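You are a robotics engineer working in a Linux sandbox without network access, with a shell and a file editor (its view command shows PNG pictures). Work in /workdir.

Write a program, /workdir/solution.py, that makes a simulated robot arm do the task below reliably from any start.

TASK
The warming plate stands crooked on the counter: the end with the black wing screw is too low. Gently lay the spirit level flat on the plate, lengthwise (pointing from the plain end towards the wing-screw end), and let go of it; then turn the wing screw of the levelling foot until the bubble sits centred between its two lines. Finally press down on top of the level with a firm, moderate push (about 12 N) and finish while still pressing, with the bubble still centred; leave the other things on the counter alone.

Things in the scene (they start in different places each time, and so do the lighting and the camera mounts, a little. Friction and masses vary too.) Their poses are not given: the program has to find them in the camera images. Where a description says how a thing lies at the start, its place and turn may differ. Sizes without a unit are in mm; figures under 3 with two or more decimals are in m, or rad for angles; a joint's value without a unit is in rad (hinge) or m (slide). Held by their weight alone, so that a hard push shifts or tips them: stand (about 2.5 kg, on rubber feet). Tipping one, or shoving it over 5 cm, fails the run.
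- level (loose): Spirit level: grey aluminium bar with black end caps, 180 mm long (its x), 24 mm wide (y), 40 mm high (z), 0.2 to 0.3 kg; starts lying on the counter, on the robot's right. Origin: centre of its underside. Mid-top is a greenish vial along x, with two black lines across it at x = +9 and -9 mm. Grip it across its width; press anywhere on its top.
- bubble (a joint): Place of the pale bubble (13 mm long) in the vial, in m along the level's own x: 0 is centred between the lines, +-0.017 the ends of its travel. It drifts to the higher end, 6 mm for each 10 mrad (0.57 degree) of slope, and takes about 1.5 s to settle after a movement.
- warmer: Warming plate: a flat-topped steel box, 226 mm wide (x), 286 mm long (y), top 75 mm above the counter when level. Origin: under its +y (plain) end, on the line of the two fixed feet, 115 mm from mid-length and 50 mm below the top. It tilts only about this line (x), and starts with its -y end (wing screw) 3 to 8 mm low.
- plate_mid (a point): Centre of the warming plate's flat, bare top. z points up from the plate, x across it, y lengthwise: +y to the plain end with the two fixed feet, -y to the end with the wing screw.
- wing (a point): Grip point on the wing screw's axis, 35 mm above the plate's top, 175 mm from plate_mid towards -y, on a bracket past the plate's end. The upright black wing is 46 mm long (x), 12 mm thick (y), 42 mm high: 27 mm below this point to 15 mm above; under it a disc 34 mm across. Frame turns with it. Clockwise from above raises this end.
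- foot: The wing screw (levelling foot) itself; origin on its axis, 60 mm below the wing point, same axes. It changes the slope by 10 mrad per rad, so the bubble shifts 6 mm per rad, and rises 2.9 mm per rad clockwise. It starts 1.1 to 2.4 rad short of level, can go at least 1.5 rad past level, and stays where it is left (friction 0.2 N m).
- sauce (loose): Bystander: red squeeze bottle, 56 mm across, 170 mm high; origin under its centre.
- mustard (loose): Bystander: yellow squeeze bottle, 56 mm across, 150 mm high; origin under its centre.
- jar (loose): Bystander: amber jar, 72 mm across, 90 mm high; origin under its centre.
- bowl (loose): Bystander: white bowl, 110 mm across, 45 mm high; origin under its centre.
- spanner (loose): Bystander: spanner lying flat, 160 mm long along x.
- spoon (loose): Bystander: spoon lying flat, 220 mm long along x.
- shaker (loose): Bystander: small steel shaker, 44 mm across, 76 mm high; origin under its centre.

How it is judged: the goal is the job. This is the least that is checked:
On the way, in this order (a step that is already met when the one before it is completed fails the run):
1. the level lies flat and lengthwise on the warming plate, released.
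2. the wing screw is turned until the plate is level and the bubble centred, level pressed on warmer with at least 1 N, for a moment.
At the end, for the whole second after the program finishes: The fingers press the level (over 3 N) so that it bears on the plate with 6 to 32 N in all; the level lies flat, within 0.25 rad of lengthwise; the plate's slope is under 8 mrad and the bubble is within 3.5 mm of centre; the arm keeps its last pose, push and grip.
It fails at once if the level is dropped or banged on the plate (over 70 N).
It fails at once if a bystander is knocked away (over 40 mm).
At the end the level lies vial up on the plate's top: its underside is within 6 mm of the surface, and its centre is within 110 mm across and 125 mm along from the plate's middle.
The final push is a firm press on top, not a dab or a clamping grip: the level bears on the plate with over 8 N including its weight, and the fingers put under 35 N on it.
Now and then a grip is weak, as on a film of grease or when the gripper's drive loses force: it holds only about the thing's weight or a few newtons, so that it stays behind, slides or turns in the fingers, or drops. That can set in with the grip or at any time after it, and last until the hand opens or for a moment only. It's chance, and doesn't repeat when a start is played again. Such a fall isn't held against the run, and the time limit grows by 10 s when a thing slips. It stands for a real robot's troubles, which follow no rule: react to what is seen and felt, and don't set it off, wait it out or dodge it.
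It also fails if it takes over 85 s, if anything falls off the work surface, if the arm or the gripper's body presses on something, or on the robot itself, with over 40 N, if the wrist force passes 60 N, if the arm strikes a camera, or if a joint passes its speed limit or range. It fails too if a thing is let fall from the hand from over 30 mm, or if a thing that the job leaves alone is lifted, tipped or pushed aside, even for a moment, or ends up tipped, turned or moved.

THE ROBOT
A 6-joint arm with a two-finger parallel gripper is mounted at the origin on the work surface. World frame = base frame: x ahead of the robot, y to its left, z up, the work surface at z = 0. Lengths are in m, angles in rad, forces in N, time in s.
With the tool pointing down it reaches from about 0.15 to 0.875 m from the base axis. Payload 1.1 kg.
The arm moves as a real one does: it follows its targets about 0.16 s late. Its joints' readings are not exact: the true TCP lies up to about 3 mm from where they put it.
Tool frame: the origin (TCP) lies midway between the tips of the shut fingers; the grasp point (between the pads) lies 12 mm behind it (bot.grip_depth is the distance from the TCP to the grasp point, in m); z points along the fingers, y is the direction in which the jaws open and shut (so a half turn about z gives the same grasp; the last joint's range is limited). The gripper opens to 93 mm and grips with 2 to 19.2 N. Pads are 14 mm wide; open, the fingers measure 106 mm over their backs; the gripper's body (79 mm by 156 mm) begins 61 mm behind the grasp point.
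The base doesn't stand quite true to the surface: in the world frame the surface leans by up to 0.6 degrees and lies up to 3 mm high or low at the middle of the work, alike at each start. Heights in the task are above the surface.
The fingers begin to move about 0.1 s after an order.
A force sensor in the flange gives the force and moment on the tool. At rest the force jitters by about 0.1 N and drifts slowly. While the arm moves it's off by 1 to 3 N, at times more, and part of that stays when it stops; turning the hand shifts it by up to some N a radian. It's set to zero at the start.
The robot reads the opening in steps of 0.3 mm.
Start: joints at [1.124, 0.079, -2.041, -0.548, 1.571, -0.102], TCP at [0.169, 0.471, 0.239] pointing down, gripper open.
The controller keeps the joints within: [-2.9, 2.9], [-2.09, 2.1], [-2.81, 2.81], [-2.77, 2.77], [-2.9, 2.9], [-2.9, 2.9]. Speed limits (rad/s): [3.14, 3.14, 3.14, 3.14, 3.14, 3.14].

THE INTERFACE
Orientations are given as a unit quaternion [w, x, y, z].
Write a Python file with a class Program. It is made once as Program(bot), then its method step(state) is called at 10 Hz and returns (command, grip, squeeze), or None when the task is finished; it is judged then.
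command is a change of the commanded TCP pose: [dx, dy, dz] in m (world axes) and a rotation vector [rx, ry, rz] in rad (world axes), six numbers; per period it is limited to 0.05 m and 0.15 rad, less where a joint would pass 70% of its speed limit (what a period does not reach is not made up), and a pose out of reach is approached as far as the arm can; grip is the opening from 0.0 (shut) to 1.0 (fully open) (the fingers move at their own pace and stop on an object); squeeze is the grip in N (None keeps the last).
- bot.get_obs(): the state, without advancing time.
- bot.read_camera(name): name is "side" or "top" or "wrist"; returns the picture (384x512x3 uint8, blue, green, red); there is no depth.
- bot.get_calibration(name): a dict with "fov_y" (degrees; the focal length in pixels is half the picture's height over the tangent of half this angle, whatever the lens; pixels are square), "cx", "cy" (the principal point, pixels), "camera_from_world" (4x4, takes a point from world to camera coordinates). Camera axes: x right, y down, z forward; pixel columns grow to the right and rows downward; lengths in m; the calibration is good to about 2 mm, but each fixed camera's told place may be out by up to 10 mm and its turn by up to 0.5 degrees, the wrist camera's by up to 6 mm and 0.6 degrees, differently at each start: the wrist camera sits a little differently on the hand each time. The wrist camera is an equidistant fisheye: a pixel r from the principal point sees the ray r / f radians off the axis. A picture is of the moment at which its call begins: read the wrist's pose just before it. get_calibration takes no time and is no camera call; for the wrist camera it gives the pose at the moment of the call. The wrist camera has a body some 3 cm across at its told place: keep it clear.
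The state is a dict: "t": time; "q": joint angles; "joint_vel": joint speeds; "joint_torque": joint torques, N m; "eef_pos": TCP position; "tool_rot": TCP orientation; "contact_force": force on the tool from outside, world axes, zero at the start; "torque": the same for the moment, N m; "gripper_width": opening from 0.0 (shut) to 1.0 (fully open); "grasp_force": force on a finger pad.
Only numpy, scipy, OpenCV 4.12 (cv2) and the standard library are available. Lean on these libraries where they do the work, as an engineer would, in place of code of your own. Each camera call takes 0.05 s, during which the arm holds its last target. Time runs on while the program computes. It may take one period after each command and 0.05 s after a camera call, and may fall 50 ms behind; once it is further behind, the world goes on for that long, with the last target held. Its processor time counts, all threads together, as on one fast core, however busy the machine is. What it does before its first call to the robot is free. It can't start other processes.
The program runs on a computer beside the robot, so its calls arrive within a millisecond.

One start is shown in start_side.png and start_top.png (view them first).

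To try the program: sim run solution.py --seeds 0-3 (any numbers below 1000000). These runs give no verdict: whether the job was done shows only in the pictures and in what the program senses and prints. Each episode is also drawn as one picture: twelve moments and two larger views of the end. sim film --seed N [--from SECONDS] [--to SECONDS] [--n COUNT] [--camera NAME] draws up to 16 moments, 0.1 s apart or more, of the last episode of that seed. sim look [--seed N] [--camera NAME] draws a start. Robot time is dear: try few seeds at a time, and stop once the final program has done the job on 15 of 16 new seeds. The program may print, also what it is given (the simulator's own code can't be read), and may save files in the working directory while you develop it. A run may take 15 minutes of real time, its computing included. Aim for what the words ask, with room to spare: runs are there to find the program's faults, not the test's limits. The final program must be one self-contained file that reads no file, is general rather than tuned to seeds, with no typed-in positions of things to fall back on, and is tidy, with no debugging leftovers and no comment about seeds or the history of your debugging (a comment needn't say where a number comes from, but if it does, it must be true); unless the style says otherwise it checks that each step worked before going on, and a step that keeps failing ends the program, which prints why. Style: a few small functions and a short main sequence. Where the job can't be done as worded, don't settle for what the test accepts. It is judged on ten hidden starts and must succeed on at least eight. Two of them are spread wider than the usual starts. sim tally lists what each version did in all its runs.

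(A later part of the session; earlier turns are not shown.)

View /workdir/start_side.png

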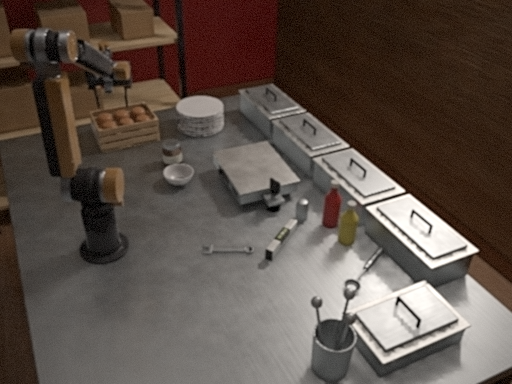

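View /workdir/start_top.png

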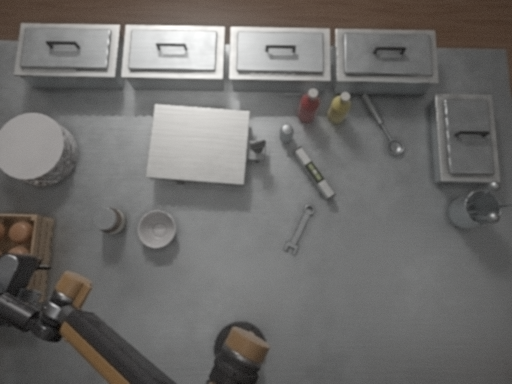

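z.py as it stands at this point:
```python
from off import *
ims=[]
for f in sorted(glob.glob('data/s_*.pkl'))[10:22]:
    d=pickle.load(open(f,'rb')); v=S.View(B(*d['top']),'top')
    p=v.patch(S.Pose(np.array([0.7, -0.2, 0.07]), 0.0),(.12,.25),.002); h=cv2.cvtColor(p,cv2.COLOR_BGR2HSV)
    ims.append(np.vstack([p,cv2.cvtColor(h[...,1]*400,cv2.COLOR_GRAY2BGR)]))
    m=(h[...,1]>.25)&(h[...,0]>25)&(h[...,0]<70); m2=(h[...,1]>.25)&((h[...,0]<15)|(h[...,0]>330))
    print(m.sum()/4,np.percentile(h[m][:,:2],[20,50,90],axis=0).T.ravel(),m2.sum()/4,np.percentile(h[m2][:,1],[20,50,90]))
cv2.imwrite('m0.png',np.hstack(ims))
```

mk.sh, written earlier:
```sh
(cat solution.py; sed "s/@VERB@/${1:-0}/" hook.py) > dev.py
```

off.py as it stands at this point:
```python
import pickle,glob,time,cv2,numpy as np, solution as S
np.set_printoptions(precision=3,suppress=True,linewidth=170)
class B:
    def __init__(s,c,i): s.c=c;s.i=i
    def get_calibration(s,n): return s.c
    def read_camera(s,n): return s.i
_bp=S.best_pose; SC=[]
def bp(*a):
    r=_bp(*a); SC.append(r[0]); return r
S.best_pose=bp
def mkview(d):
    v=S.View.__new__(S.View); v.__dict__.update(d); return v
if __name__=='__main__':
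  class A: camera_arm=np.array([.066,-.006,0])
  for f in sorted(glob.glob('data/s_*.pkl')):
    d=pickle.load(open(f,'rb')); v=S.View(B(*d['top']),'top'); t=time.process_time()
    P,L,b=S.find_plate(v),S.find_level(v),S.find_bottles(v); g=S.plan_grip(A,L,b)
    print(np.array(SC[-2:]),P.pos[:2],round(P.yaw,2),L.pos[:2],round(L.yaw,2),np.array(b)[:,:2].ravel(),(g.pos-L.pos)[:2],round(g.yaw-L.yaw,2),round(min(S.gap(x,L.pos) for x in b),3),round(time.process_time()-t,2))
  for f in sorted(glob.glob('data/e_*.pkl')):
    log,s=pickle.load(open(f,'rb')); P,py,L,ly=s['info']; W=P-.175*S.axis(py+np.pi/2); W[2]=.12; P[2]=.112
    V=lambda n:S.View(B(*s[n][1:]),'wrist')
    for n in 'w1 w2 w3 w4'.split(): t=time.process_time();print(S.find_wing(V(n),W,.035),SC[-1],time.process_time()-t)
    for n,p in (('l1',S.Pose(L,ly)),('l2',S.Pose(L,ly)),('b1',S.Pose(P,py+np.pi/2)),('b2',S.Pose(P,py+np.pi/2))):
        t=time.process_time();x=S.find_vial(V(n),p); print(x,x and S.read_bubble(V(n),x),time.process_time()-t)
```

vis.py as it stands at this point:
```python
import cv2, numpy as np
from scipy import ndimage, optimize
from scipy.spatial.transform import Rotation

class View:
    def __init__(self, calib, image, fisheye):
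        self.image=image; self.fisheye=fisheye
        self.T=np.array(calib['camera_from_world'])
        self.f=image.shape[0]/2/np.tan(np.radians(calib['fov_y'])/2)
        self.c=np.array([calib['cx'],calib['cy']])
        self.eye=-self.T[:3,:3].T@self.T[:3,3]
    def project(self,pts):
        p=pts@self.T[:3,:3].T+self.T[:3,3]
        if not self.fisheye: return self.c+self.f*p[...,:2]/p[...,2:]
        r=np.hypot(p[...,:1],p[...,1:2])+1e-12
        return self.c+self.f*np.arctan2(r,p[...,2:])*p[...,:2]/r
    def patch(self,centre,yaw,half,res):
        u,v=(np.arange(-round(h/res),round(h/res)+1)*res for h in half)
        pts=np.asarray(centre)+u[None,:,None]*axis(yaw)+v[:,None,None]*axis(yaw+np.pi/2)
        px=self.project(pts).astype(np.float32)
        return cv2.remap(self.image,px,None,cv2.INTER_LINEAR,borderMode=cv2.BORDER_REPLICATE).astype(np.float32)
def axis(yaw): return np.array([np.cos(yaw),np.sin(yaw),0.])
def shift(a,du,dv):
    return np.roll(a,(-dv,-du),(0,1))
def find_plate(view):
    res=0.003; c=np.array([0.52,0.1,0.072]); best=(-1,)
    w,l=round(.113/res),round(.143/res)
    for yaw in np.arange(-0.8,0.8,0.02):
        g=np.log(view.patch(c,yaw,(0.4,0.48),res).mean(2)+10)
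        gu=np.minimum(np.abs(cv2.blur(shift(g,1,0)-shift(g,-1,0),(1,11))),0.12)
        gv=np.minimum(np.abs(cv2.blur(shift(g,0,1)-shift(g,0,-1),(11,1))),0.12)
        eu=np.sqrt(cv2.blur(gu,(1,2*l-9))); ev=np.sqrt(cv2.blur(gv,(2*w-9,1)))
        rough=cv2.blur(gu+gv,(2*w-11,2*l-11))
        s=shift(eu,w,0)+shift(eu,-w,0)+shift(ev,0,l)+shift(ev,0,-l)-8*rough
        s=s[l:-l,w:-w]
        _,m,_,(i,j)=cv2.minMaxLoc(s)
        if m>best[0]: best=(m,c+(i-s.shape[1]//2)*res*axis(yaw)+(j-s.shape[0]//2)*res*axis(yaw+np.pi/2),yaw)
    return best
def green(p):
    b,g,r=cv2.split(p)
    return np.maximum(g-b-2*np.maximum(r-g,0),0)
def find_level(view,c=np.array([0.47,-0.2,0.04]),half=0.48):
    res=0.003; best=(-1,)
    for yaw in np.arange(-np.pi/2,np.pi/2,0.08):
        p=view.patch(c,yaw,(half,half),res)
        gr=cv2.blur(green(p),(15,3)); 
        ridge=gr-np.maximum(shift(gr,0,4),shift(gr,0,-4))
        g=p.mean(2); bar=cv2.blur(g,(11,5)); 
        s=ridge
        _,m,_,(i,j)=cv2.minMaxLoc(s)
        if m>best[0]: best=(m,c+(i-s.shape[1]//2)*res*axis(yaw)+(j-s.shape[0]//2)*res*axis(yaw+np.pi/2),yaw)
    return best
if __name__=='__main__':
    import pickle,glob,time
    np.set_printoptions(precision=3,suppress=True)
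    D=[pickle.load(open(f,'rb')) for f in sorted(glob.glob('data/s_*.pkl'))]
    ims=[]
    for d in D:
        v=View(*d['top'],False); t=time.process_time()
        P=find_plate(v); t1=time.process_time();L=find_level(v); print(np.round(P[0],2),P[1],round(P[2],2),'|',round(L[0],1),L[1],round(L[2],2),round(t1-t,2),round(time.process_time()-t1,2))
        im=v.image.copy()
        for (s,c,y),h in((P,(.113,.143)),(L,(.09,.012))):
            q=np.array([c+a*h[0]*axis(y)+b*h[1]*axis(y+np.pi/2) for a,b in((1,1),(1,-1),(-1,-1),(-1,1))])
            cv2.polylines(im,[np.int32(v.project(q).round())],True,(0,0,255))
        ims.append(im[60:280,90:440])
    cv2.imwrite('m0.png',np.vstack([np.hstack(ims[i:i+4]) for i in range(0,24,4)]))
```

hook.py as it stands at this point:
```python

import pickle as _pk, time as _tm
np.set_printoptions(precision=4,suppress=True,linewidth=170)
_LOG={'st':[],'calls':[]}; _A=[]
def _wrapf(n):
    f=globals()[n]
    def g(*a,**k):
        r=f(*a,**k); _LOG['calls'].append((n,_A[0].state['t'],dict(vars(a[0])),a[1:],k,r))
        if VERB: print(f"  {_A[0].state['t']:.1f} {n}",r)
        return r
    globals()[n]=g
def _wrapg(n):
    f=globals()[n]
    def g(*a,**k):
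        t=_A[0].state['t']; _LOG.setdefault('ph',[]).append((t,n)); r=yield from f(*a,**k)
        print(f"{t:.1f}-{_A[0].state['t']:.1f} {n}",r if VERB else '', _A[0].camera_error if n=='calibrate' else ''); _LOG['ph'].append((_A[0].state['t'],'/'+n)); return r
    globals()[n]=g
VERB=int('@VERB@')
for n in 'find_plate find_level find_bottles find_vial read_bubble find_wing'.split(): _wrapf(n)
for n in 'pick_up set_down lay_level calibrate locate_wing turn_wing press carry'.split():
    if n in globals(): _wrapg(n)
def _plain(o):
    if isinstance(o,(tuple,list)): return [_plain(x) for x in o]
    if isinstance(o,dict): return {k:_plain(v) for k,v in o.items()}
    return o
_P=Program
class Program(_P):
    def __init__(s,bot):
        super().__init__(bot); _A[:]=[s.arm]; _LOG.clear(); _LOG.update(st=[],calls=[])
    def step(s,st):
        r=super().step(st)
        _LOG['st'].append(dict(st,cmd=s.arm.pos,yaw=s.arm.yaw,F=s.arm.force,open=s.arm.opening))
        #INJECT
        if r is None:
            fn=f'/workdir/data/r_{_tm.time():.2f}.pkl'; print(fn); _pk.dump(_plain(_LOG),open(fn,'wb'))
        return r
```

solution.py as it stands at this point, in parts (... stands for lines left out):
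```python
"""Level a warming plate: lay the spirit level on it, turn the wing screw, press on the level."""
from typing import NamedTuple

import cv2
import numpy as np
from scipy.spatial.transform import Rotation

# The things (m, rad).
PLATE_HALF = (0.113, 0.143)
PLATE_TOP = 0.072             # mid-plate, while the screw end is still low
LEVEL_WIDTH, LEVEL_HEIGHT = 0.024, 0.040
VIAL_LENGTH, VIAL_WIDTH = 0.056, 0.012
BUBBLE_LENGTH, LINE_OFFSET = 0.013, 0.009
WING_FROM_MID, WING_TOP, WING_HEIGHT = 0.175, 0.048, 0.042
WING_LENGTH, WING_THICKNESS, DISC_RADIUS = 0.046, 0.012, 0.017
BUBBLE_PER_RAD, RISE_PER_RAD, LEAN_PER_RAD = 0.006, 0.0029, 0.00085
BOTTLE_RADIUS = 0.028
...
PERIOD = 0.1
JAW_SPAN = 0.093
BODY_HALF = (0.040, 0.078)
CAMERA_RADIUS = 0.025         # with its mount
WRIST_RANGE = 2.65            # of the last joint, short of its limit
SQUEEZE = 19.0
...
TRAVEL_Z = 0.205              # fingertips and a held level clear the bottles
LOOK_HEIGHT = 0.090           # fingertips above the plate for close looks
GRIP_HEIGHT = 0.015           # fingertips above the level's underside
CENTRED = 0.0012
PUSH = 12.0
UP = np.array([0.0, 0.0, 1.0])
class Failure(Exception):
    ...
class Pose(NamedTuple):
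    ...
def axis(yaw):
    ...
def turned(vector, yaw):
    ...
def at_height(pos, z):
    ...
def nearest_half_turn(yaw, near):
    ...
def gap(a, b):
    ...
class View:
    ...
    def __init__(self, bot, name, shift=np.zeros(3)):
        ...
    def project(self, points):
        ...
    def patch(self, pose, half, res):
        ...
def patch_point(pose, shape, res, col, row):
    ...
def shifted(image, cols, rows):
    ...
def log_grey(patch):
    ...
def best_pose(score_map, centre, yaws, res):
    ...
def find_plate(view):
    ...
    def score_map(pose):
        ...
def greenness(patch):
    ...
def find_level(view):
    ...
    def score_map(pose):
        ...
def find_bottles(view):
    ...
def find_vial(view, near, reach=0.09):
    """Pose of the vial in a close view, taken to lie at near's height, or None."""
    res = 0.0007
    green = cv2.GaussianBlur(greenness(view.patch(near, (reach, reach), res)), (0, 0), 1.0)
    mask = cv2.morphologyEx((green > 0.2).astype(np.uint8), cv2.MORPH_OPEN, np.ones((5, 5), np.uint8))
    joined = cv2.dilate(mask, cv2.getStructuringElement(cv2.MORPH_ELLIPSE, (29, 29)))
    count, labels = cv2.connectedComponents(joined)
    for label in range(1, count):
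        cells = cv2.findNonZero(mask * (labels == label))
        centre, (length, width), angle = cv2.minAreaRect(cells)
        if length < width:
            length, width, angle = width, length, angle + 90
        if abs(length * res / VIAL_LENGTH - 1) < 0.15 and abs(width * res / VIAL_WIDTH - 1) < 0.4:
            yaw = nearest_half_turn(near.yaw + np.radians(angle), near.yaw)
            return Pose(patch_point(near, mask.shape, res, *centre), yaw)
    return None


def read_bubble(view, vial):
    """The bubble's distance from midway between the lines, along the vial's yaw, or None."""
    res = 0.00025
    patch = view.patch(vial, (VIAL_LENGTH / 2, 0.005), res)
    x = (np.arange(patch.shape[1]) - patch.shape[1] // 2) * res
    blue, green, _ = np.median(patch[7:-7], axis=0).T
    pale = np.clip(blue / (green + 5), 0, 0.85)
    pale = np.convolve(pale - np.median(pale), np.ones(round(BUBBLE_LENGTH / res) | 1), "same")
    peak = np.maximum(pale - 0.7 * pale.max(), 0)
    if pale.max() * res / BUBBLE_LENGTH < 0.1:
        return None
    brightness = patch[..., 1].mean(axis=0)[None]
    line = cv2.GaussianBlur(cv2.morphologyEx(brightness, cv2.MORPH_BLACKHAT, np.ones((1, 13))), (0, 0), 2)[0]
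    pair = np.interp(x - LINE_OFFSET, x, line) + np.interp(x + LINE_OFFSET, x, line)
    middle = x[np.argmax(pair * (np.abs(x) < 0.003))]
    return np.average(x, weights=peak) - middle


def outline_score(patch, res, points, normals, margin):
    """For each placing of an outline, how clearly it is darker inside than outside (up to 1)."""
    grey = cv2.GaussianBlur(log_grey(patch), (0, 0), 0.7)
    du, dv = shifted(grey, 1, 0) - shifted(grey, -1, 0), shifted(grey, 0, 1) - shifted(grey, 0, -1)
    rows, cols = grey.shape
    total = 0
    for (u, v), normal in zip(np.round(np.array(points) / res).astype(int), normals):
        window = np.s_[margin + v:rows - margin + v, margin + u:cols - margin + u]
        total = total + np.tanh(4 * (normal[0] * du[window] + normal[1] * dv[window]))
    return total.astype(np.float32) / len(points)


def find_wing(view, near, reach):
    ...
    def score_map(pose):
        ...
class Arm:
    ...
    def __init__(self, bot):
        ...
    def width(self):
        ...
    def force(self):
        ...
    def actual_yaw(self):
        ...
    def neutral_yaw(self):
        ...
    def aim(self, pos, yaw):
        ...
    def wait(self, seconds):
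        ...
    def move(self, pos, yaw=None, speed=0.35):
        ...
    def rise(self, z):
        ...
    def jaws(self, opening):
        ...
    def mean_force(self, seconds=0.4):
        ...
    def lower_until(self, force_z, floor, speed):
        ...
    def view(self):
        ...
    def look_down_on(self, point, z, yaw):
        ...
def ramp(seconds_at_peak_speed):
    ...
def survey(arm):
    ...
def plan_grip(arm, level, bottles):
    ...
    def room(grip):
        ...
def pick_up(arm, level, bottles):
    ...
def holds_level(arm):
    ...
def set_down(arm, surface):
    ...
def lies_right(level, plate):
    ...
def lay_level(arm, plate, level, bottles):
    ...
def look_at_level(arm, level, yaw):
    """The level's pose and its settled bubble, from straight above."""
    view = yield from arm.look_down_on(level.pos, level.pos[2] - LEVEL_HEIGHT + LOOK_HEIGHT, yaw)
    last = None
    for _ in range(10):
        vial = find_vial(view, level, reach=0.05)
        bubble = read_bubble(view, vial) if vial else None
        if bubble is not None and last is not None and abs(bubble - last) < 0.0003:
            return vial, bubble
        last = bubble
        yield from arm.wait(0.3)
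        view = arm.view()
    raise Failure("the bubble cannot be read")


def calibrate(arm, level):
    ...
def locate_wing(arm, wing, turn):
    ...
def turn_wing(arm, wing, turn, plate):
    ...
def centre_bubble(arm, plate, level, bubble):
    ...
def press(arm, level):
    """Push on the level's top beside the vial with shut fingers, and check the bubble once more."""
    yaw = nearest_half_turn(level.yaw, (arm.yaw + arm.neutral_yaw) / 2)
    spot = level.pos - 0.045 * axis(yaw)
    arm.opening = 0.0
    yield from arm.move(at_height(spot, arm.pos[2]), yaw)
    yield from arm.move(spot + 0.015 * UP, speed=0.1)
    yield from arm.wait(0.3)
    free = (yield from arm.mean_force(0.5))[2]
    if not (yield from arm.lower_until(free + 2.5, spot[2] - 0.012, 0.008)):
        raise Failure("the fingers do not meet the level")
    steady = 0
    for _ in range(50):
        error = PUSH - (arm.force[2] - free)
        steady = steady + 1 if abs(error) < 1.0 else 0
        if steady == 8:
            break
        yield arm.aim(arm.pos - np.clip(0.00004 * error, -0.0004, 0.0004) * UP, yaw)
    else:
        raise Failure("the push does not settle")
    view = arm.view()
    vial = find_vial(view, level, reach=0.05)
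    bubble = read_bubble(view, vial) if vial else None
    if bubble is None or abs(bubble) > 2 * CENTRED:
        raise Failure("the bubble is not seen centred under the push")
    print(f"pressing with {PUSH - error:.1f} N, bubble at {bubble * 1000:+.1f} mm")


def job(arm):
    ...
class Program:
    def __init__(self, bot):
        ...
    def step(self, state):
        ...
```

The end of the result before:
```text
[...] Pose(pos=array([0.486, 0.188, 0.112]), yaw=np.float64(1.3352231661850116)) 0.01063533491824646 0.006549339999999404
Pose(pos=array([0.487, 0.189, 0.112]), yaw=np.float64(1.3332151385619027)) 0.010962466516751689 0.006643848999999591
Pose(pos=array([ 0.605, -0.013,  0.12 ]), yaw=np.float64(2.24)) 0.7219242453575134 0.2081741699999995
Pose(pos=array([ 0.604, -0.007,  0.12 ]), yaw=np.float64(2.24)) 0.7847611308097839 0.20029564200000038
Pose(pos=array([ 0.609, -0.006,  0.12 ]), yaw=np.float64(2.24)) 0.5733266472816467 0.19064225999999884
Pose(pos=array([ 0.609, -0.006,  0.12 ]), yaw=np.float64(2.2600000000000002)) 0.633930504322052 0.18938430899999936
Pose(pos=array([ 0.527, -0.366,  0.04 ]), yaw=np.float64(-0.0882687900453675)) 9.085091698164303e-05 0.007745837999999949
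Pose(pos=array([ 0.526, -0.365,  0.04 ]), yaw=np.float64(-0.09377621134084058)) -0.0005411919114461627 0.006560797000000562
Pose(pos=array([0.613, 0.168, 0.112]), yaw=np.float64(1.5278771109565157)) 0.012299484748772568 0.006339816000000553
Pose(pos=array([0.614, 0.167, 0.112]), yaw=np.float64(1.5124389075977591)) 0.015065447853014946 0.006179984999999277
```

```bash
cd /workdir; cat > z.py <<'E'
from off import *
import matplotlib; matplotlib.use('Agg')
E
python3 z.py 2>&1 | tail -1; cat > z.py <<'E'
from off import *
ims=[]
for f in sorted(glob.glob('data/e_*.pkl')):
    log,s=pickle.load(open(f,'rb')); P,py,L,ly=s['info']; P[2]=.112
    V=lambda n:S.View(B(*s[n][1:]),'wrist'); r=[]
    for n,p in (('l2',S.Pose(L,ly)),('b1',S.Pose(P,py+np.pi/2)),('b2',S.Pose(P,py+np.pi/2))):
        x=S.find_vial(V(n),p); b=S.read_bubble(V(n),x); im=V(n).patch(x,(.03,.01),.000125)
        for u in (-.009,.009): cv2.line(im,(240+round(u/.000125),0),(240+round(u/.000125),30),(0,0,255))
        for u in (b-.0065,b+.0065): cv2.line(im,(240+round(u/.000125),100),(240+round(u/.000125),160),(255,0,0))
        r.append(im)
    ims.append(np.hstack(r))
cv2.imwrite('m0.png',np.vstack(ims))
E
python3 z.py
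```

View /workdir/m0.png

```text
ModuleNotFoundError: No module named 'matplotlib'
[ WARN:0@0.251] global loadsave.cpp:1063 imwrite_ Unsupported depth image for selected encoder is fallbacked to CV_8U.
```

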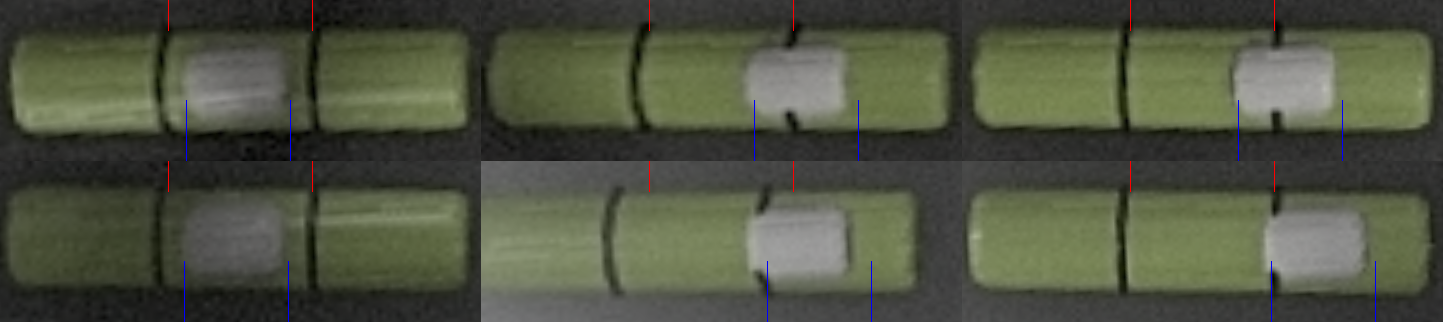

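```bash
cd /workdir; python3 - <<'E'
s=open('solution.py').read()
a=s.index("def read_bubble"); b=s.index("def outline_score")
s=s[:a]+'''def read_level(view, near):
    """(pose midway between the two lines, the bubble's distance from there along its yaw), or None."""
    vial = find_vial(view, near)
    if vial is None:
        return None
    res = 0.00025
    patch = view.patch(vial, (VIAL_LENGTH / 2, 0.0055), res)
    x = (np.arange(patch.shape[1]) - patch.shape[1] // 2) * res

    # The bubble can hide the middle of a line, but not its ends.
    rims = np.r_[patch[:5, :, 1], patch[-5:, :, 1]].mean(axis=0)
    dark = ndimage.gaussian_filter1d(ndimage.black_tophat(rims, 13), 2)
    lines = [x[np.argmax(dark * (np.abs(x - side * LINE_OFFSET) < 0.005))] for side in (-1, 1)]
    scale = (lines[1] - lines[0]) / (2 * LINE_OFFSET)

    blue, green, _ = np.median(patch[9:-9], axis=0).T
    pale = np.maximum(blue - 0.8 * green, 0) * (np.abs(x) < VIAL_LENGTH / 2 - 0.002)
    centre = x[np.argmax(ndimage.uniform_filter1d(pale, round(BUBBLE_LENGTH / res), mode="constant"))]
    bubble = (np.abs(x - centre) < 0.7 * BUBBLE_LENGTH) & (pale > 0.4 * np.interp(centre, x, pale))
    if abs(scale - 1) > 0.2 or abs(bubble.sum() * res / BUBBLE_LENGTH - 1) > 0.35:
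        return None
    middle = np.mean(lines)
    return Pose(vial.pos + middle * axis(vial.yaw), vial.yaw), (x[bubble].mean() - middle) / scale


'''+s[b:]
s=s.replace("green > 0.2)","green > 0.13)").replace("from scipy.spatial","from scipy import ndimage\nfrom scipy.spatial")
s=s.replace('''        vial = find_vial(view, level, reach=0.05)
        bubble = read_bubble(view, vial) if vial else None
        if bubble is not None and last is not None and abs(bubble - last) < 0.0003:
            return vial, bubble
        last = bubble
''','''        reading = read_level(view, level)
        if reading and last and abs(reading[1] - last[1]) < 0.0003:
            return reading
        last = reading
''')
s=s.replace('''    view = arm.view()
    vial = find_vial(view, level, reach=0.05)
    bubble = read_bubble(view, vial) if vial else None
    if bubble is None or abs(bubble) > 2 * CENTRED:
''','''    reading = read_level(arm.view(), level)
    if reading is None or abs(reading[1]) > 2 * CENTRED:
''').replace('''N, bubble at {bubble * 1000''','''N, bubble at {reading[1] * 1000''')
open('solution.py','w').write(s)
E
sed -i 's/find_vial read_bubble/find_vial read_level/; s/if VERB: print/if VERB and n!="find_vial": print/' hook.py; sed -i 's/x=S.find_vial(V(n),p); print(x,x and S.read_bubble(V(n),x),/print(S.read_level(V(n),p),/' off.py; python3 off.py | tail -16; sh mk.sh 1; sim run dev.py --seeds 0,2,11
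```

```text
Pose(pos=array([0.43 , 0.027, 0.12 ]), yaw=np.float64(1.4000000000000001)) 0.858336865901947 0.20218263500000155
Pose(pos=array([0.427, 0.031, 0.12 ]), yaw=np.float64(1.4200000000000002)) 0.7012021541595459 0.19487181400000075
Pose(pos=array([0.432, 0.035, 0.12 ]), yaw=np.float64(1.3800000000000001)) 0.7507219910621643 0.19361470299999972
Pose(pos=array([0.431, 0.034, 0.12 ]), yaw=np.float64(1.4000000000000001)) 0.6892549395561218 0.2010292420000006
(Pose(pos=array([ 0.478, -0.274,  0.04 ]), yaw=np.float64(0.029033657934938506)), np.float64(-0.00035526315789473703)) 0.009372509000000306
(Pose(pos=array([ 0.477, -0.275,  0.04 ]), yaw=np.float64(0.029033666257316917)), np.float64(-0.00047999999999999996)) 0.00897078999999934
(Pose(pos=array([0.486, 0.188, 0.112]), yaw=np.float64(1.3332151385619027)), np.float64(0.009236842105263158)) 0.008822642000000158
(Pose(pos=array([0.487, 0.189, 0.112]), yaw=np.float64(1.3332151385619027)), np.float64(0.009828947368421053)) 0.008305551999999494
Pose(pos=array([ 0.605, -0.013,  0.12 ]), yaw=np.float64(2.24)) 0.7219242453575134 0.20164000299999962
Pose(pos=array([ 0.604, -0.007,  0.12 ]), yaw=np.float64(2.24)) 0.7847611308097839 0.1986813389999984
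Pose(pos=array([ 0.609, -0.006,  0.12 ]), yaw=np.float64(2.24)) 0.5733266472816467 0.19446397499999968
Pose(pos=array([ 0.609, -0.006,  0.12 ]), yaw=np.float64(2.2600000000000002)) 0.633930504322052 0.19538755600000002
(Pose(pos=array([ 0.527, -0.366,  0.04 ]), yaw=np.float64(-0.09160072498062527)), np.float64(-7.806255641895632e-20)) 0.007017997000000165
(Pose(pos=array([ 0.525, -0.365,  0.04 ]), yaw=np.float64(-0.08537304760715109)), np.float64(-0.00023376623376623347)) 0.006421455999999992
(Pose(pos=array([0.613, 0.164, 0.112]), yaw=np.float64(1.509238915649758)), np.float64(0.012907894736842104)) 0.006352500000000205
(Pose(pos=array([0.614, 0.166, 0.112]), yaw=np.float64(1.5207547238088832)), np.float64(0.013500000000000003)) 0.0064286469999998985
seed 0: ran (42.7 s, 1.0 s of it while the program computed)
  peaks (forces smoothed over 0.04 s; joint_speed as a share of its limit): {'wrist_N': 12.65, 'joint_speed': 0.49}
  printed:
      0.0 find_plate Pose(pos=array([0.4866, 0.1951, 0.072 ]), yaw=np.float64(1.270796326794897))
      0.0 find_level Pose(pos=array([ 0.4852, -0.279 ,  0.04  ]), yaw=np.float64(0.029203673205104863))
      0.0 find_bottles [array([ 0.7015, -0.2897,  0.06  ]), array([ 0.7263, -0.1241,  0.06  ])]
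    4.7-7.6 pick_up True 
    13.5-17.6 set_down 0.07200280111533723 
    0.0-18.3 lay_level Pose(pos=array([0.4886, 0.1945, 0.112 ]), yaw=np.float64(1.2707963267948967)) 
      19.0 read_level (Pose(pos=array([0.4886, 0.1945, 0.112 ]), yaw=np.float64(1.2707963267948967)), np.float64(0.009947368421052632))
      19.4 read_level (Pose(pos=array([0.4886, 0.1945, 0.112 ]), yaw=np.float64(1.2707963267948967)), np.float64(0.010184210526315789))
      21.9 read_level (Pose(pos=array([0.4849, 0.1989, 0.112 ]), yaw=np.float64(1.2707963267948967)), np.float64(0.010199999999999996))
      22.3 read_level (Pose(pos=array([0.4847, 0.199 , 0.112 ]), yaw=np.float64(1.2874614505484472)), np.float64(0.010199999999999996))
    18.3-22.6 calibrate (Pose(pos=array([0.4889, 0.1987, 0.112 ]), yaw=np.float64(1.2874614505484472)), np.float64(0.010199999999999996)) [0.0041 0.001  0.    ]
      23.8 find_wing Pose(pos=array([0.431, 0.03 , 0.12 ]), yaw=np.float64(1.4000000000000001))
      26.4 find_wing Pose(pos=array([0.431, 0.03 , 0.12 ]), yaw=np.float64(1.4000000000000001))
    22.6-26.4 locate_wing Pose(pos=array([0.431, 0.03 , 0.12 ]), yaw=np.float64(1.4000000000000001)) 
    26.4-33.5 turn_wing Pose(pos=array([0.4314, 0.0314, 0.1249]), yaw=np.float64(-0.29999999999999916)) 
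      34.8 read_level (Pose(pos=array([0.489 , 0.2001, 0.112 ]), yaw=np.float64(1.2713337464610905)), np.float64(0.00023684210526315788))
      35.1 read_level (Pose(pos=array([0.4893, 0.2001, 0.112 ]), yaw=np.float64(1.287461450548447)), np.float64(0.00011842105263157897))
    bubble at +0.1 mm
      41.4 read_level (Pose(pos=array([0.4905, 0.1992, 0.112 ]), yaw=np.float64(1.287461450548447)), np.float64(-0.00011688311688311674))
    pressing with 11.5 N, bubble at -0.1 mm
    35.1-41.4 press None 
    /workdir/data/r_1799221215.30.pkl
seed 2: ran (32.52 s, 1.43 s of it while the program computed)
  peaks (forces smoothed over 0.04 s; joint_speed as a share of its limit): {'wrist_N': 6.67, 'joint_speed': 0.48}
  printed:
      0.0 find_plate Pose(pos=array([0.5015, 0.1911, 0.072 ]), yaw=np.float64(1.7707963267948974))
      0.0 find_level Pose(pos=array([ 0.5156, -0.2972,  0.04  ]), yaw=np.float64(0.6292036732051054))
      0.0 find_bottles [array([ 0.687 , -0.2676,  0.06  ]), array([ 0.7209, -0.179 ,  0.06  ])]
    5.0-7.8 pick_up True 
    13.7-17.8 set_down 0.07184218007974252 
    0.0-18.5 lay_level Pose(pos=array([0.5044, 0.191 , 0.112 ]), yaw=np.float64(1.7707963267948976)) 
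      19.2 read_level (Pose(pos=array([0.5044, 0.1909, 0.112 ]), yaw=np.float64(1.7707963267948976)), np.float64(0.010559999999999998))
      19.6 read_level (Pose(pos=array([0.5044, 0.1909, 0.112 ]), yaw=np.float64(1.7707963267948976)), np.float64(0.010559999999999998))
      22.1 read_level (Pose(pos=array([0.4974, 0.1937, 0.112 ]), yaw=np.float64(1.7707963267948976)), np.float64(0.010702702702702701))
      22.5 read_level (Pose(pos=array([0.4974, 0.1937, 0.112 ]), yaw=np.float64(1.7707963267948976)), np.float64(0.01056))
    18.5-22.9 calibrate (Pose(pos=array([0.5023, 0.1958, 0.112 ]), yaw=np.float64(1.7707963267948976)), np.float64(0.01056)) [0.0052 0.0011 0.    ]
      24.1 find_wing Pose(pos=array([0.5423, 0.0417, 0.12  ]), yaw=np.float64(0.23000000000000004))
      25.0 find_wing Pose(pos=array([0.5358, 0.0171, 0.12  ]), yaw=np.float64(1.9600000000000002))
      27.6 find_wing Pose(pos=array([0.5738, 0.0472, 0.12  ]), yaw=np.float64(0.27))
      30.1 find_wing Pose(pos=array([0.5871, 0.0551, 0.12  ]), yaw=np.float64(0.19000000000000003))
      31.0 find_wing Pose(pos=array([0.5615, 0.0511, 0.12  ]), yaw=np.float64(0.23000000000000004))
    stopped: the wing screw cannot be located
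    /workdir/data/r_1799221211.46.pkl
seed 11: ran (41.88 s, 0.98 s of it while the program computed)
  peaks (forces smoothed over 0.04 s; joint_speed as a share of its limit): {'wrist_N': 11.91, 'joint_speed': 0.49}
  printed:
      0.0 find_plate Pose(pos=array([0.5219, 0.2368, 0.072 ]), yaw=np.float64(1.290796326794897))
      0.0 find_level Pose(pos=array([ 0.3419, -0.3665,  0.04  ]), yaw=np.float64(-0.6707963267948958))
      0.0 find_bottles [array([ 0.7143, -0.1797,  0.06  ]), array([ 0.6973, -0.3049,  0.06  ])]
    4.7-7.7 pick_up True 
    14.3-17.9 set_down 0.077633975699981 
    0.0-18.6 lay_level Pose(pos=array([0.5217, 0.2387, 0.112 ]), yaw=np.float64(1.2907963267948972)) 
      19.3 read_level (Pose(pos=array([0.5216, 0.2384, 0.112 ]), yaw=np.float64(1.2907963267948972)), np.float64(0.006445945945945945))
      19.7 read_level (Pose(pos=array([0.5216, 0.2384, 0.112 ]), yaw=np.float64(1.2907963267948972)), np.float64(0.006567567567567566))
      22.2 read_level (Pose(pos=array([0.5163, 0.2325, 0.112 ]), yaw=np.float64(1.2907963267948972)), np.float64(0.006445945945945945))
      22.6 read_level (Pose(pos=array([0.5162, 0.2324, 0.112 ]), yaw=np.float64(1.2907963267948972)), np.float64(0.006657534246575341))
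    18.6-22.9 calibrate (Pose(pos=array([0.522 , 0.2327, 0.112 ]), yaw=np.float64(1.2907963267948972)), np.float64(0.006657534246575341)) [0.0054 0.0019 0.    ]
      24.1 find_wing Pose(pos=array([0.4833, 0.0711, 0.12  ]), yaw=np.float64(0.8600000000000001))
      26.0 find_wing Pose(pos=array([0.4843, 0.0712, 0.12  ]), yaw=np.float64(0.8600000000000001))
    22.9-26.0 locate_wing Pose(pos=array([0.4843, 0.0712, 0.12  ]), yaw=np.float64(0.8600000000000001)) 
    26.0-32.1 turn_wing Pose(pos=array([0.4845, 0.0721, 0.1232]), yaw=np.float64(-0.24958904109589009)) 
      33.4 read_level (Pose(pos=array([0.5223, 0.2337, 0.112 ]), yaw=np.float64(1.2907963267948972)), np.float64(0.00012162162162162164))
      33.8 read_level (Pose(pos=array([0.5223, 0.2337, 0.112 ]), yaw=np.float64(1.2907963267948972)), np.float64(0.00012162162162162164))
    bubble at +0.1 mm
      40.5 read_level (Pose(pos=array([0.5233, 0.2336, 0.112 ]), yaw=np.float64(1.2907963267948972)), np.float64(1.3010426069826053e-19))
    pressing with 11.2 N, bubble at +0.0 mm
    33.8-40.5 press None 
    /workdir/data/r_1799221215.18.pkl
seed 0 drawn, picture: /workdir/pics/film_29_0.png
seed 2 drawn, picture: /workdir/pics/film_29_2.png
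seed 11 drawn, picture: /workdir/pics/film_29_11.png
3 run
```

```bash
cd /workdir; cat > wv.py <<'E'
from off import *
import sys
ims=[]
for f in sys.argv[1:]:
    L=pickle.load(open(f,'rb'))
    for n,t,v,a,k,r in L['calls']:
        if n!='find_wing': continue
        v=mkview(v); r=S.find_wing(v,*a); c=S.Pose(a[0],np.pi/2); im=v.patch(c,(.05,.05),.0004)
        im=np.uint8(np.clip(im*140/np.median(im),0,255))
        if r:
            q=[S.turned(r.pos-c.pos+S.turned([x*.023,y*.006,0],r.yaw),-c.yaw)[:2]/.0004+125 for x,y in((1,1),(1,-1),(-1,-1),(-1,1))]
            for p in q: cv2.circle(im,tuple(np.int32(p)),2,(0,0,255),-1)
        cv2.putText(im,f'{f[-9:-4]} {SC[-1]:.2f}',(3,15),0,.5,(0,255,255)); ims.append(im)
while len(ims)%6: ims.append(ims[0]*0)
cv2.imwrite('m0.png',np.vstack([np.hstack(ims[i:i+6]) for i in range(0,len(ims),6)]))
E
python3 wv.py data/r_*.pkl; cat > fl.py <<'E'
import pickle,sys,numpy as np
np.set_printoptions(precision=2,suppress=True,linewidth=170)
L=pickle.load(open(sys.argv[1],'rb')); a,b=map(float,sys.argv[2:4]); k=int(sys.argv[4]) if len(sys.argv)>4 else 1
for s in L['st'][::k]:
    if a<=s['t']<=b: print(f"{s['t']:.1f}",s['eef_pos']*1000,(s['cmd']-s['eef_pos'])*1000,f"{s['yaw']:.2f} q6 {s['q'][5]:.2f}",s['F'],s['torque'],f"w {s['gripper_width']*93:.1f} g {s['grasp_force']:.1f}")
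E
python3 fl.py data/r_1799221215.30.pkl 27.5 33 2; python3 fl.py data/r_1799221215.30.pkl 38 42 2
```

View /workdir/m0.png

View /workdir/pics/film_29_0.png

```text
27.6 [431.53  29.59 138.64] [ -0.53   0.44 -22.6 ] 1.40 q6 -1.45 [ -2.36 -10.59   0.37] [0.01 0.08 0.  ] w 40.1 g 0.0
27.9 [431.4   29.64 120.56] [ -0.4    0.38 -18.39] 1.40 q6 -1.45 [ -2.9  -10.44   0.44] [0.02 0.08 0.  ] w 40.1 g 0.0
28.1 [431.18  29.66 105.32] [-0.18  0.37 -8.32] 1.40 q6 -1.45 [ -1.89 -10.37   0.48] [0.02 0.06 0.01] w 40.1 g 0.0
28.2 [431.08  29.87  97.9 ] [-0.08  0.15 -0.9 ] 1.40 q6 -1.45 [ -2.18 -10.54  -0.55] [0.02 0.07 0.  ] w 40.1 g 0.0
28.4 [431.31  29.92  97.24] [-0.31  0.1  -0.24] 1.40 q6 -1.45 [ -2.04 -10.24   0.17] [0.02 0.07 0.  ] w 40.1 g 0.0
28.6 [431.27  29.92  97.15] [-0.27  0.1  -0.15] 1.40 q6 -1.45 [ -1.5  -10.57   0.16] [0.02 0.05 0.  ] w 40.1 g 0.0
28.9 [431.21  29.92  97.04] [-0.21  0.1  -0.04] 1.40 q6 -1.45 [ -1.6  -10.14   0.04] [0.03 0.06 0.  ] w 21.7 g 0.0
29.1 [431.09  29.93  96.99] [-0.09  0.09  0.01] 1.40 q6 -1.45 [-5.39 -9.82  4.53] [ 0.05  0.58 -0.04] w 11.9 g 19.0
29.2 [431.08  29.94  96.98] [-0.21  0.09  0.23] 1.39 q6 -1.45 [-5.39 -9.75  4.53] [ 0.06  0.58 -0.05] w 11.9 g 19.0
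29.4 [431.07  29.95  96.96] [-0.42  0.11  0.81] 1.35 q6 -1.45 [-5.34 -9.95  4.49] [0.06 0.59 0.06] w 11.9 g 19.0
29.6 [431.01  29.98  97.08] [-0.49  0.16  1.19] 1.26 q6 -1.41 [ -2.76 -10.15   1.51] [0.   0.15 0.23] w 11.9 g 19.1
29.9 [430.9   30.04  97.36] [-0.26  0.2   1.23] 1.13 q6 -1.33 [ 1.3  -9.6  -2.43] [ 0.02 -0.51  0.23] w 11.9 g 19.1
30.1 [430.9   30.15  97.68] [-0.08  0.22  1.35] 0.98 q6 -1.22 [  1.08 -10.41  -1.11] [-0.02 -0.44  0.23] w 11.9 g 19.1
30.2 [430.9   30.27  98.1 ] [-0.03  0.25  1.45] 0.79 q6 -1.07 [  0.35 -10.18   0.11] [-0.01 -0.35  0.24] w 11.9 g 19.1
30.4 [430.88  30.44  98.59] [0.16 0.24 1.54] 0.60 q6 -0.89 [  0.69 -10.55   0.57] [-0.02 -0.36  0.22] w 11.9 g 19.1
30.6 [430.96  30.61  99.12] [0.17 0.22 1.58] 0.40 q6 -0.70 [ -0.39 -10.63   1.4 ] [-0.03 -0.27  0.22] w 11.9 g 19.2
30.9 [431.02  30.8   99.69] [0.17 0.18 1.56] 0.21 q6 -0.50 [  0.51 -10.16   1.09] [-0.08 -0.38  0.19] w 11.9 g 19.2
31.1 [431.07  30.95 100.24] [0.17 0.18 1.55] 0.04 q6 -0.31 [ -0.31 -10.5    1.3 ] [-0.13 -0.34  0.17] w 11.9 g 19.2
31.2 [431.06  31.08 100.72] [0.24 0.17 1.48] -0.10 q6 -0.14 [  0.62 -10.32   0.53] [-0.19 -0.42  0.15] w 11.9 g 19.2
31.4 [431.1   31.23 101.18] [0.23 0.1  1.34] -0.21 q6 0.02 [ -0.78 -10.93   2.13] [-0.24 -0.37  0.13] w 11.9 g 19.2
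31.6 [431.14  31.33 101.52] [0.2  0.05 1.2 ] -0.28 q6 0.13 [ -0.34 -10.69   1.92] [-0.28 -0.36  0.12] w 11.9 g 19.2
31.9 [431.16  31.39 101.75] [0.19 0.01 1.03] -0.30 q6 0.21 [ -0.22 -10.06   1.85] [-0.3  -0.38  0.11] w 11.9 g 19.1
32.0 [431.09  31.43 101.91] [ 0.42 -0.03  0.83] -0.30 q6 0.25 [  2.04 -10.34  -2.46] [-0.25 -0.8   0.1 ] w 11.9 g 19.1
32.2 [431.05  31.45 101.93] [ 0.69 -0.04  0.64] -0.30 q6 0.25 [  2.71 -10.29  -4.96] [-0.22 -0.88  0.08] w 11.9 g 19.1
32.5 [431.3   31.09 102.28] [0.44 0.31 0.29] -0.30 q6 0.26 [ -1.83 -10.56  -0.25] [-0.42 -0.31 -0.13] w 30.0 g 0.0
32.6 [431.62  31.13 102.51] [0.12 0.27 0.06] -0.30 q6 0.26 [ -1.95 -11.01   0.02] [-0.42 -0.31 -0.13] w 39.8 g 0.0
32.9 [431.86  31.23 102.68] [-0.12  0.17  4.2 ] -0.30 q6 0.25 [ -2.56 -10.86   0.2 ] [-0.42 -0.29 -0.13] w 40.1 g 0.0
38.1 [476.64 157.37 126.96] [ 0.05 -0.51  0.04] 1.29 q6 -1.07 [ -2.24 -10.63   0.44] [0.01 0.03 0.  ] w 0.5 g 0.0
38.4 [476.58 157.37 126.81] [ 0.12 -0.52 -0.61] 1.29 q6 -1.07 [ -1.92 -10.5    0.58] [0.02 0.03 0.01] w 0.5 g 0.0
38.5 [476.61 157.39 126.29] [ 0.08 -0.53 -1.69] 1.29 q6 -1.07 [ -2.04 -10.34   0.52] [0.   0.03 0.  ] w 0.5 g 0.0
38.8 [476.53 157.37 124.69] [ 0.16 -0.51 -1.69] 1.29 q6 -1.07 [ -1.66 -10.07  -0.11] [0.01 0.02 0.  ] w 0.5 g 0.0
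39.0 [476.55 157.37 123.13] [ 0.14 -0.51 -1.73] 1.29 q6 -1.07 [-1.46 -9.93  0.09] [ 0.03  0.01 -0.  ] w 0.5 g 0.0
39.1 [476.55 157.39 121.54] [ 0.14 -0.53 -1.74] 1.29 q6 -1.07 [-2.17 -9.46  0.04] [ 0.04  0.02 -0.  ] w 0.5 g 0.0
39.4 [476.55 157.38 119.94] [ 0.14 -0.52 -1.74] 1.29 q6 -1.07 [-2.27 -9.94  0.12] [ 0.02  0.04 -0.  ] w 0.5 g 0.0
39.5 [476.56 157.39 118.36] [ 0.13 -0.53 -1.76] 1.29 q6 -1.07 [ -1.94 -10.13  -0.07] [ 0.02  0.03 -0.01] w 0.5 g 0.0
39.8 [476.54 157.4  116.75] [ 0.15 -0.54 -1.75] 1.29 q6 -1.07 [ -1.88 -10.24   0.32] [0.02 0.02 0.  ] w 0.5 g 0.0
40.0 [477.16 157.51 115.95] [-0.47 -0.65 -2.04] 1.29 q6 -1.07 [ -3.26 -10.67   5.23] [-0.1   0.28  0.01] w 0.5 g 2.5
40.1 [478.02 157.67 115.87] [-1.33 -0.81 -2.27] 1.29 q6 -1.07 [ -4.45 -11.17   9.01] [-0.18  0.42  0.02] w 0.5 g 4.6
40.4 [478.35 157.74 115.86] [-1.66 -0.88 -2.46] 1.29 q6 -1.07 [ -4.26 -11.61  10.22] [-0.21  0.45  0.02] w 0.5 g 5.2
40.5 [478.48 157.76 115.84] [-1.79 -0.91 -2.57] 1.29 q6 -1.07 [ -4.41 -11.44  11.09] [-0.2   0.48  0.02] w 0.5 g 5.5
40.8 [478.59 157.8  115.85] [-1.9  -0.94 -2.64] 1.29 q6 -1.07 [ -4.56 -11.5   11.67] [-0.22  0.5   0.02] w 0.5 g 5.7
41.0 [478.66 157.8  115.84] [-1.97 -0.95 -2.7 ] 1.29 q6 -1.07 [ -5.03 -11.33  11.73] [-0.21  0.5   0.02] w 0.5 g 5.9
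41.1 [478.7  157.83 115.85] [-2.01 -0.98 -2.73] 1.29 q6 -1.07 [ -4.93 -11.13  12.36] [-0.22  0.51  0.02] w 0.5 g 6.0
41.4 [478.74 157.82 115.85] [-2.05 -0.96 -2.76] 1.29 q6 -1.07 [ -4.88 -11.39  12.  ] [-0.21  0.53  0.02] w 0.5 g 6.0
```

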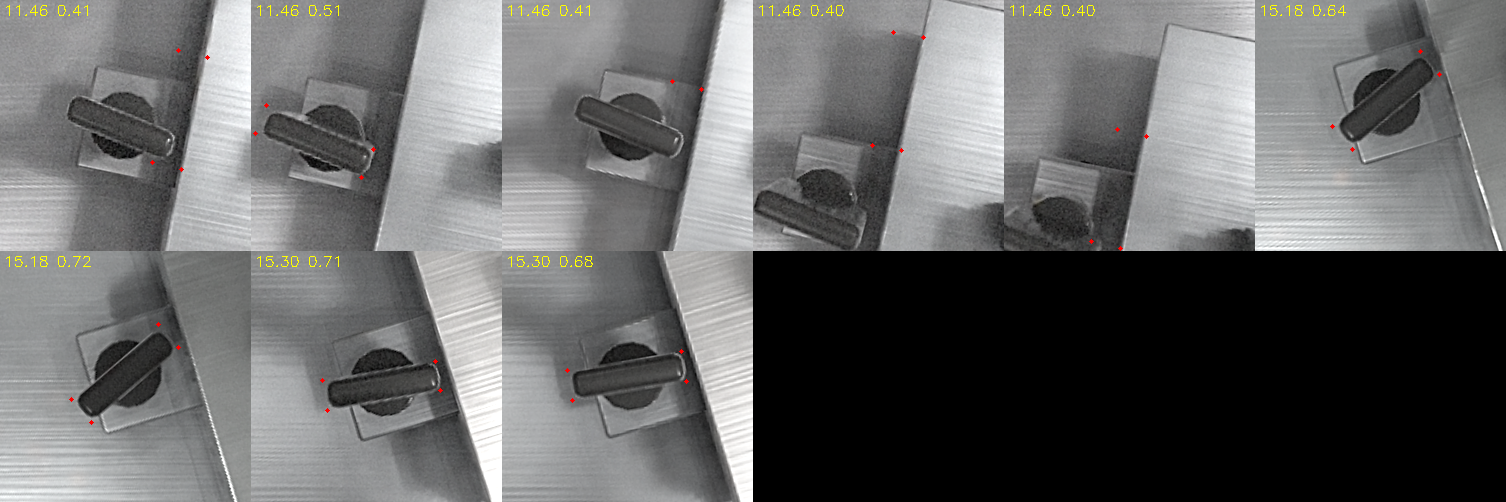

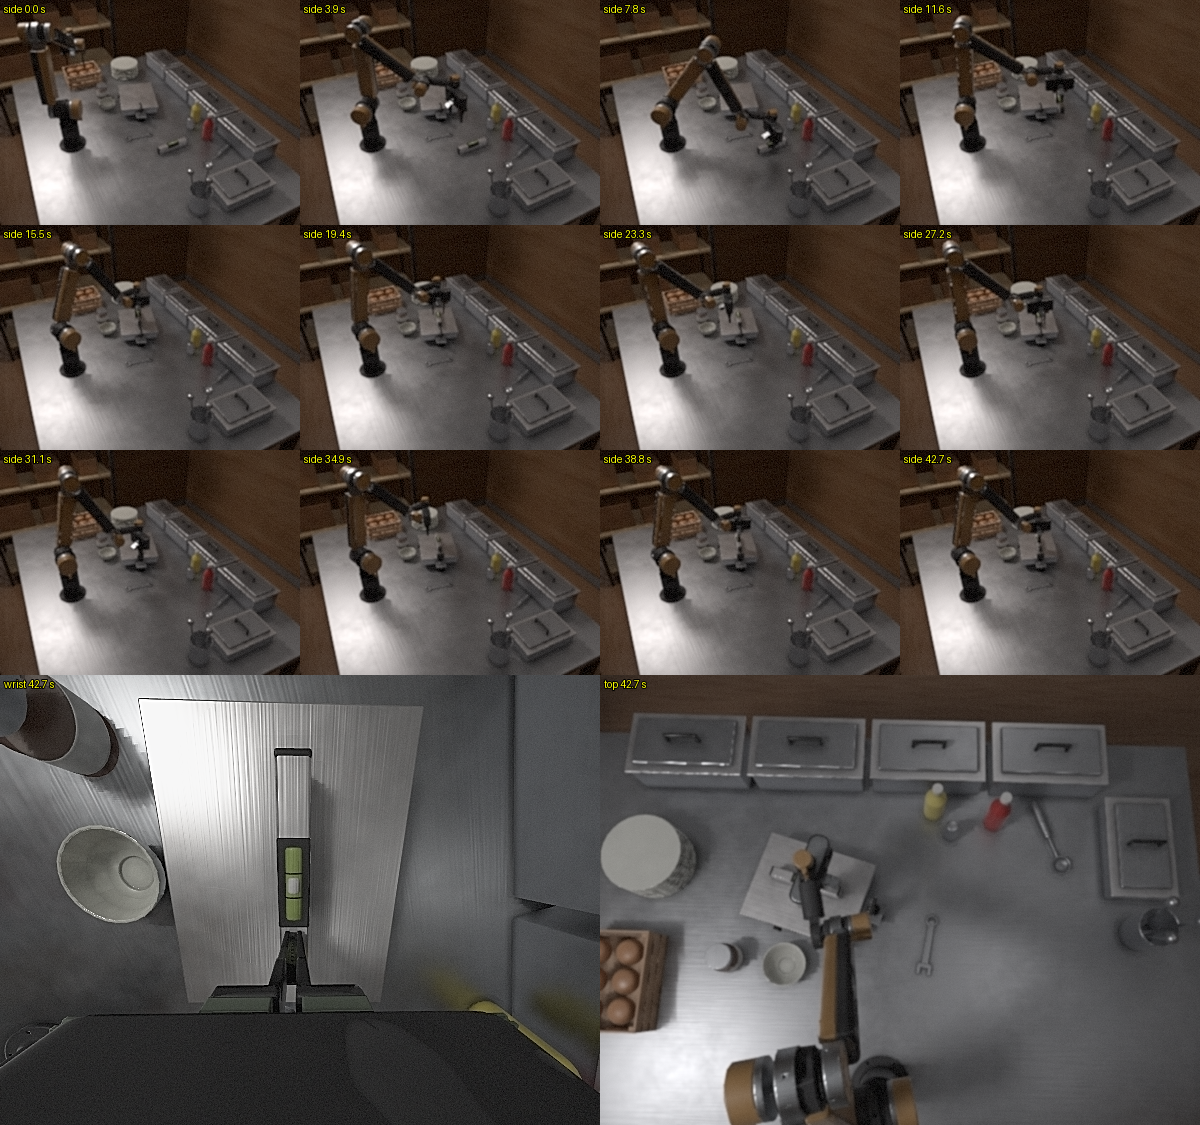

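```bash
cd /workdir; cat > z.py <<'E'
from off import *
ims=[]
L=pickle.load(open('data/r_1799221211.46.pkl','rb'))
its=[(mkview(c[2]),S.Pose(np.array([.5358,.0171,.12]),1.96)) for c in L['calls'] if c[0]=='find_wing'][:3]
for f in ('data/r_1799221215.18.pkl','data/r_1799221215.30.pkl'):
    its+=[(mkview(c[2]),S.Pose(*c[5])) for c in pickle.load(open(f,'rb'))['calls'] if c[0]=='find_wing'][1:]
for v,p in its:
    im=v.patch(p,(.03,.02),.0001); ims.append(np.uint8(np.clip(im*110/np.median(im),0,255)))
    g=S.log_grey(v.patch(p,(.03,.02),.0005)); 
    print(np.int32(g[:,45:75].mean(1)[24:57]*100-350)); print('  ',np.int32(g[36:45].mean(0)[8:24]*100-350),np.int32(g[36:45].mean(0)[97:113]*100-350))
ims.append(ims[0]*0)
cv2.imwrite('m0.png',np.vstack([np.hstack(ims[:3]),np.hstack(ims[3:])]))
E
python3 z.py
```

View /workdir/m0.png

```text
[ 24  21  16  38  73  69  32  18  21  27  33  34  37  37  37  37  34  30  28  30  37  38  31  10  15  14  33  56  44 -17 -38 -29 -22]
   [73 71 70 70 70 69 67 68 83 59  0 -2 20 33 37 37] [36 35 36 58 59 48 36 44 87 83 41 10 -2 14 11  3]
[ 29  38  40  58  76  67  26  18  23  26  33  38  38  39  38  36  37  32  28  32  43  56  45  26  18  20  33  75  56  -6 -22  -6   5]
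   [84 83 80 78 80 79 78 79 83 85 54  7 11 23 30 33] [37 39 40 48 55 57 40 38 54 79 94 40 11 22 29 33]
[ 78  76  73  74  94 102  89  63  70  75  80  84  87  89  87  84  83  81  79  75  81  89  87  67  62  49  63  82  83  18   8  13  20]
   [106 108 103 102 101 100  98 113 115  94  52  50  67  76  78  75] [ 87  85  97 123 111  87  78 100 135 152  96  52  64  63  55  56]
[ 17  20  12   3  51 118  18   7  15  23  30  33  40  39  38  39  38  37  38  38  39  40  32  31  25  18  30  81  97  56  20  31  33]
   [144 144 142 141 141 144 148 106  40  10  37  79  68  46  43  43] [38 36 32 29 18  8 24 81 88 76 66 66 59 55 60 61]
[ 16   6  -6  52  89  71  35  28  43  64  78  68  69  70  74  78  78  83  84  83  81  77  67  56  46  60  87 106  91  68  59  64  67]
   [123 121 119 118 117 117 123 122 101  51  25  36  61  75  71  68] [ 81  80  77  98 100  85  61  62 130 136 100  19  40  41  34  20]
```

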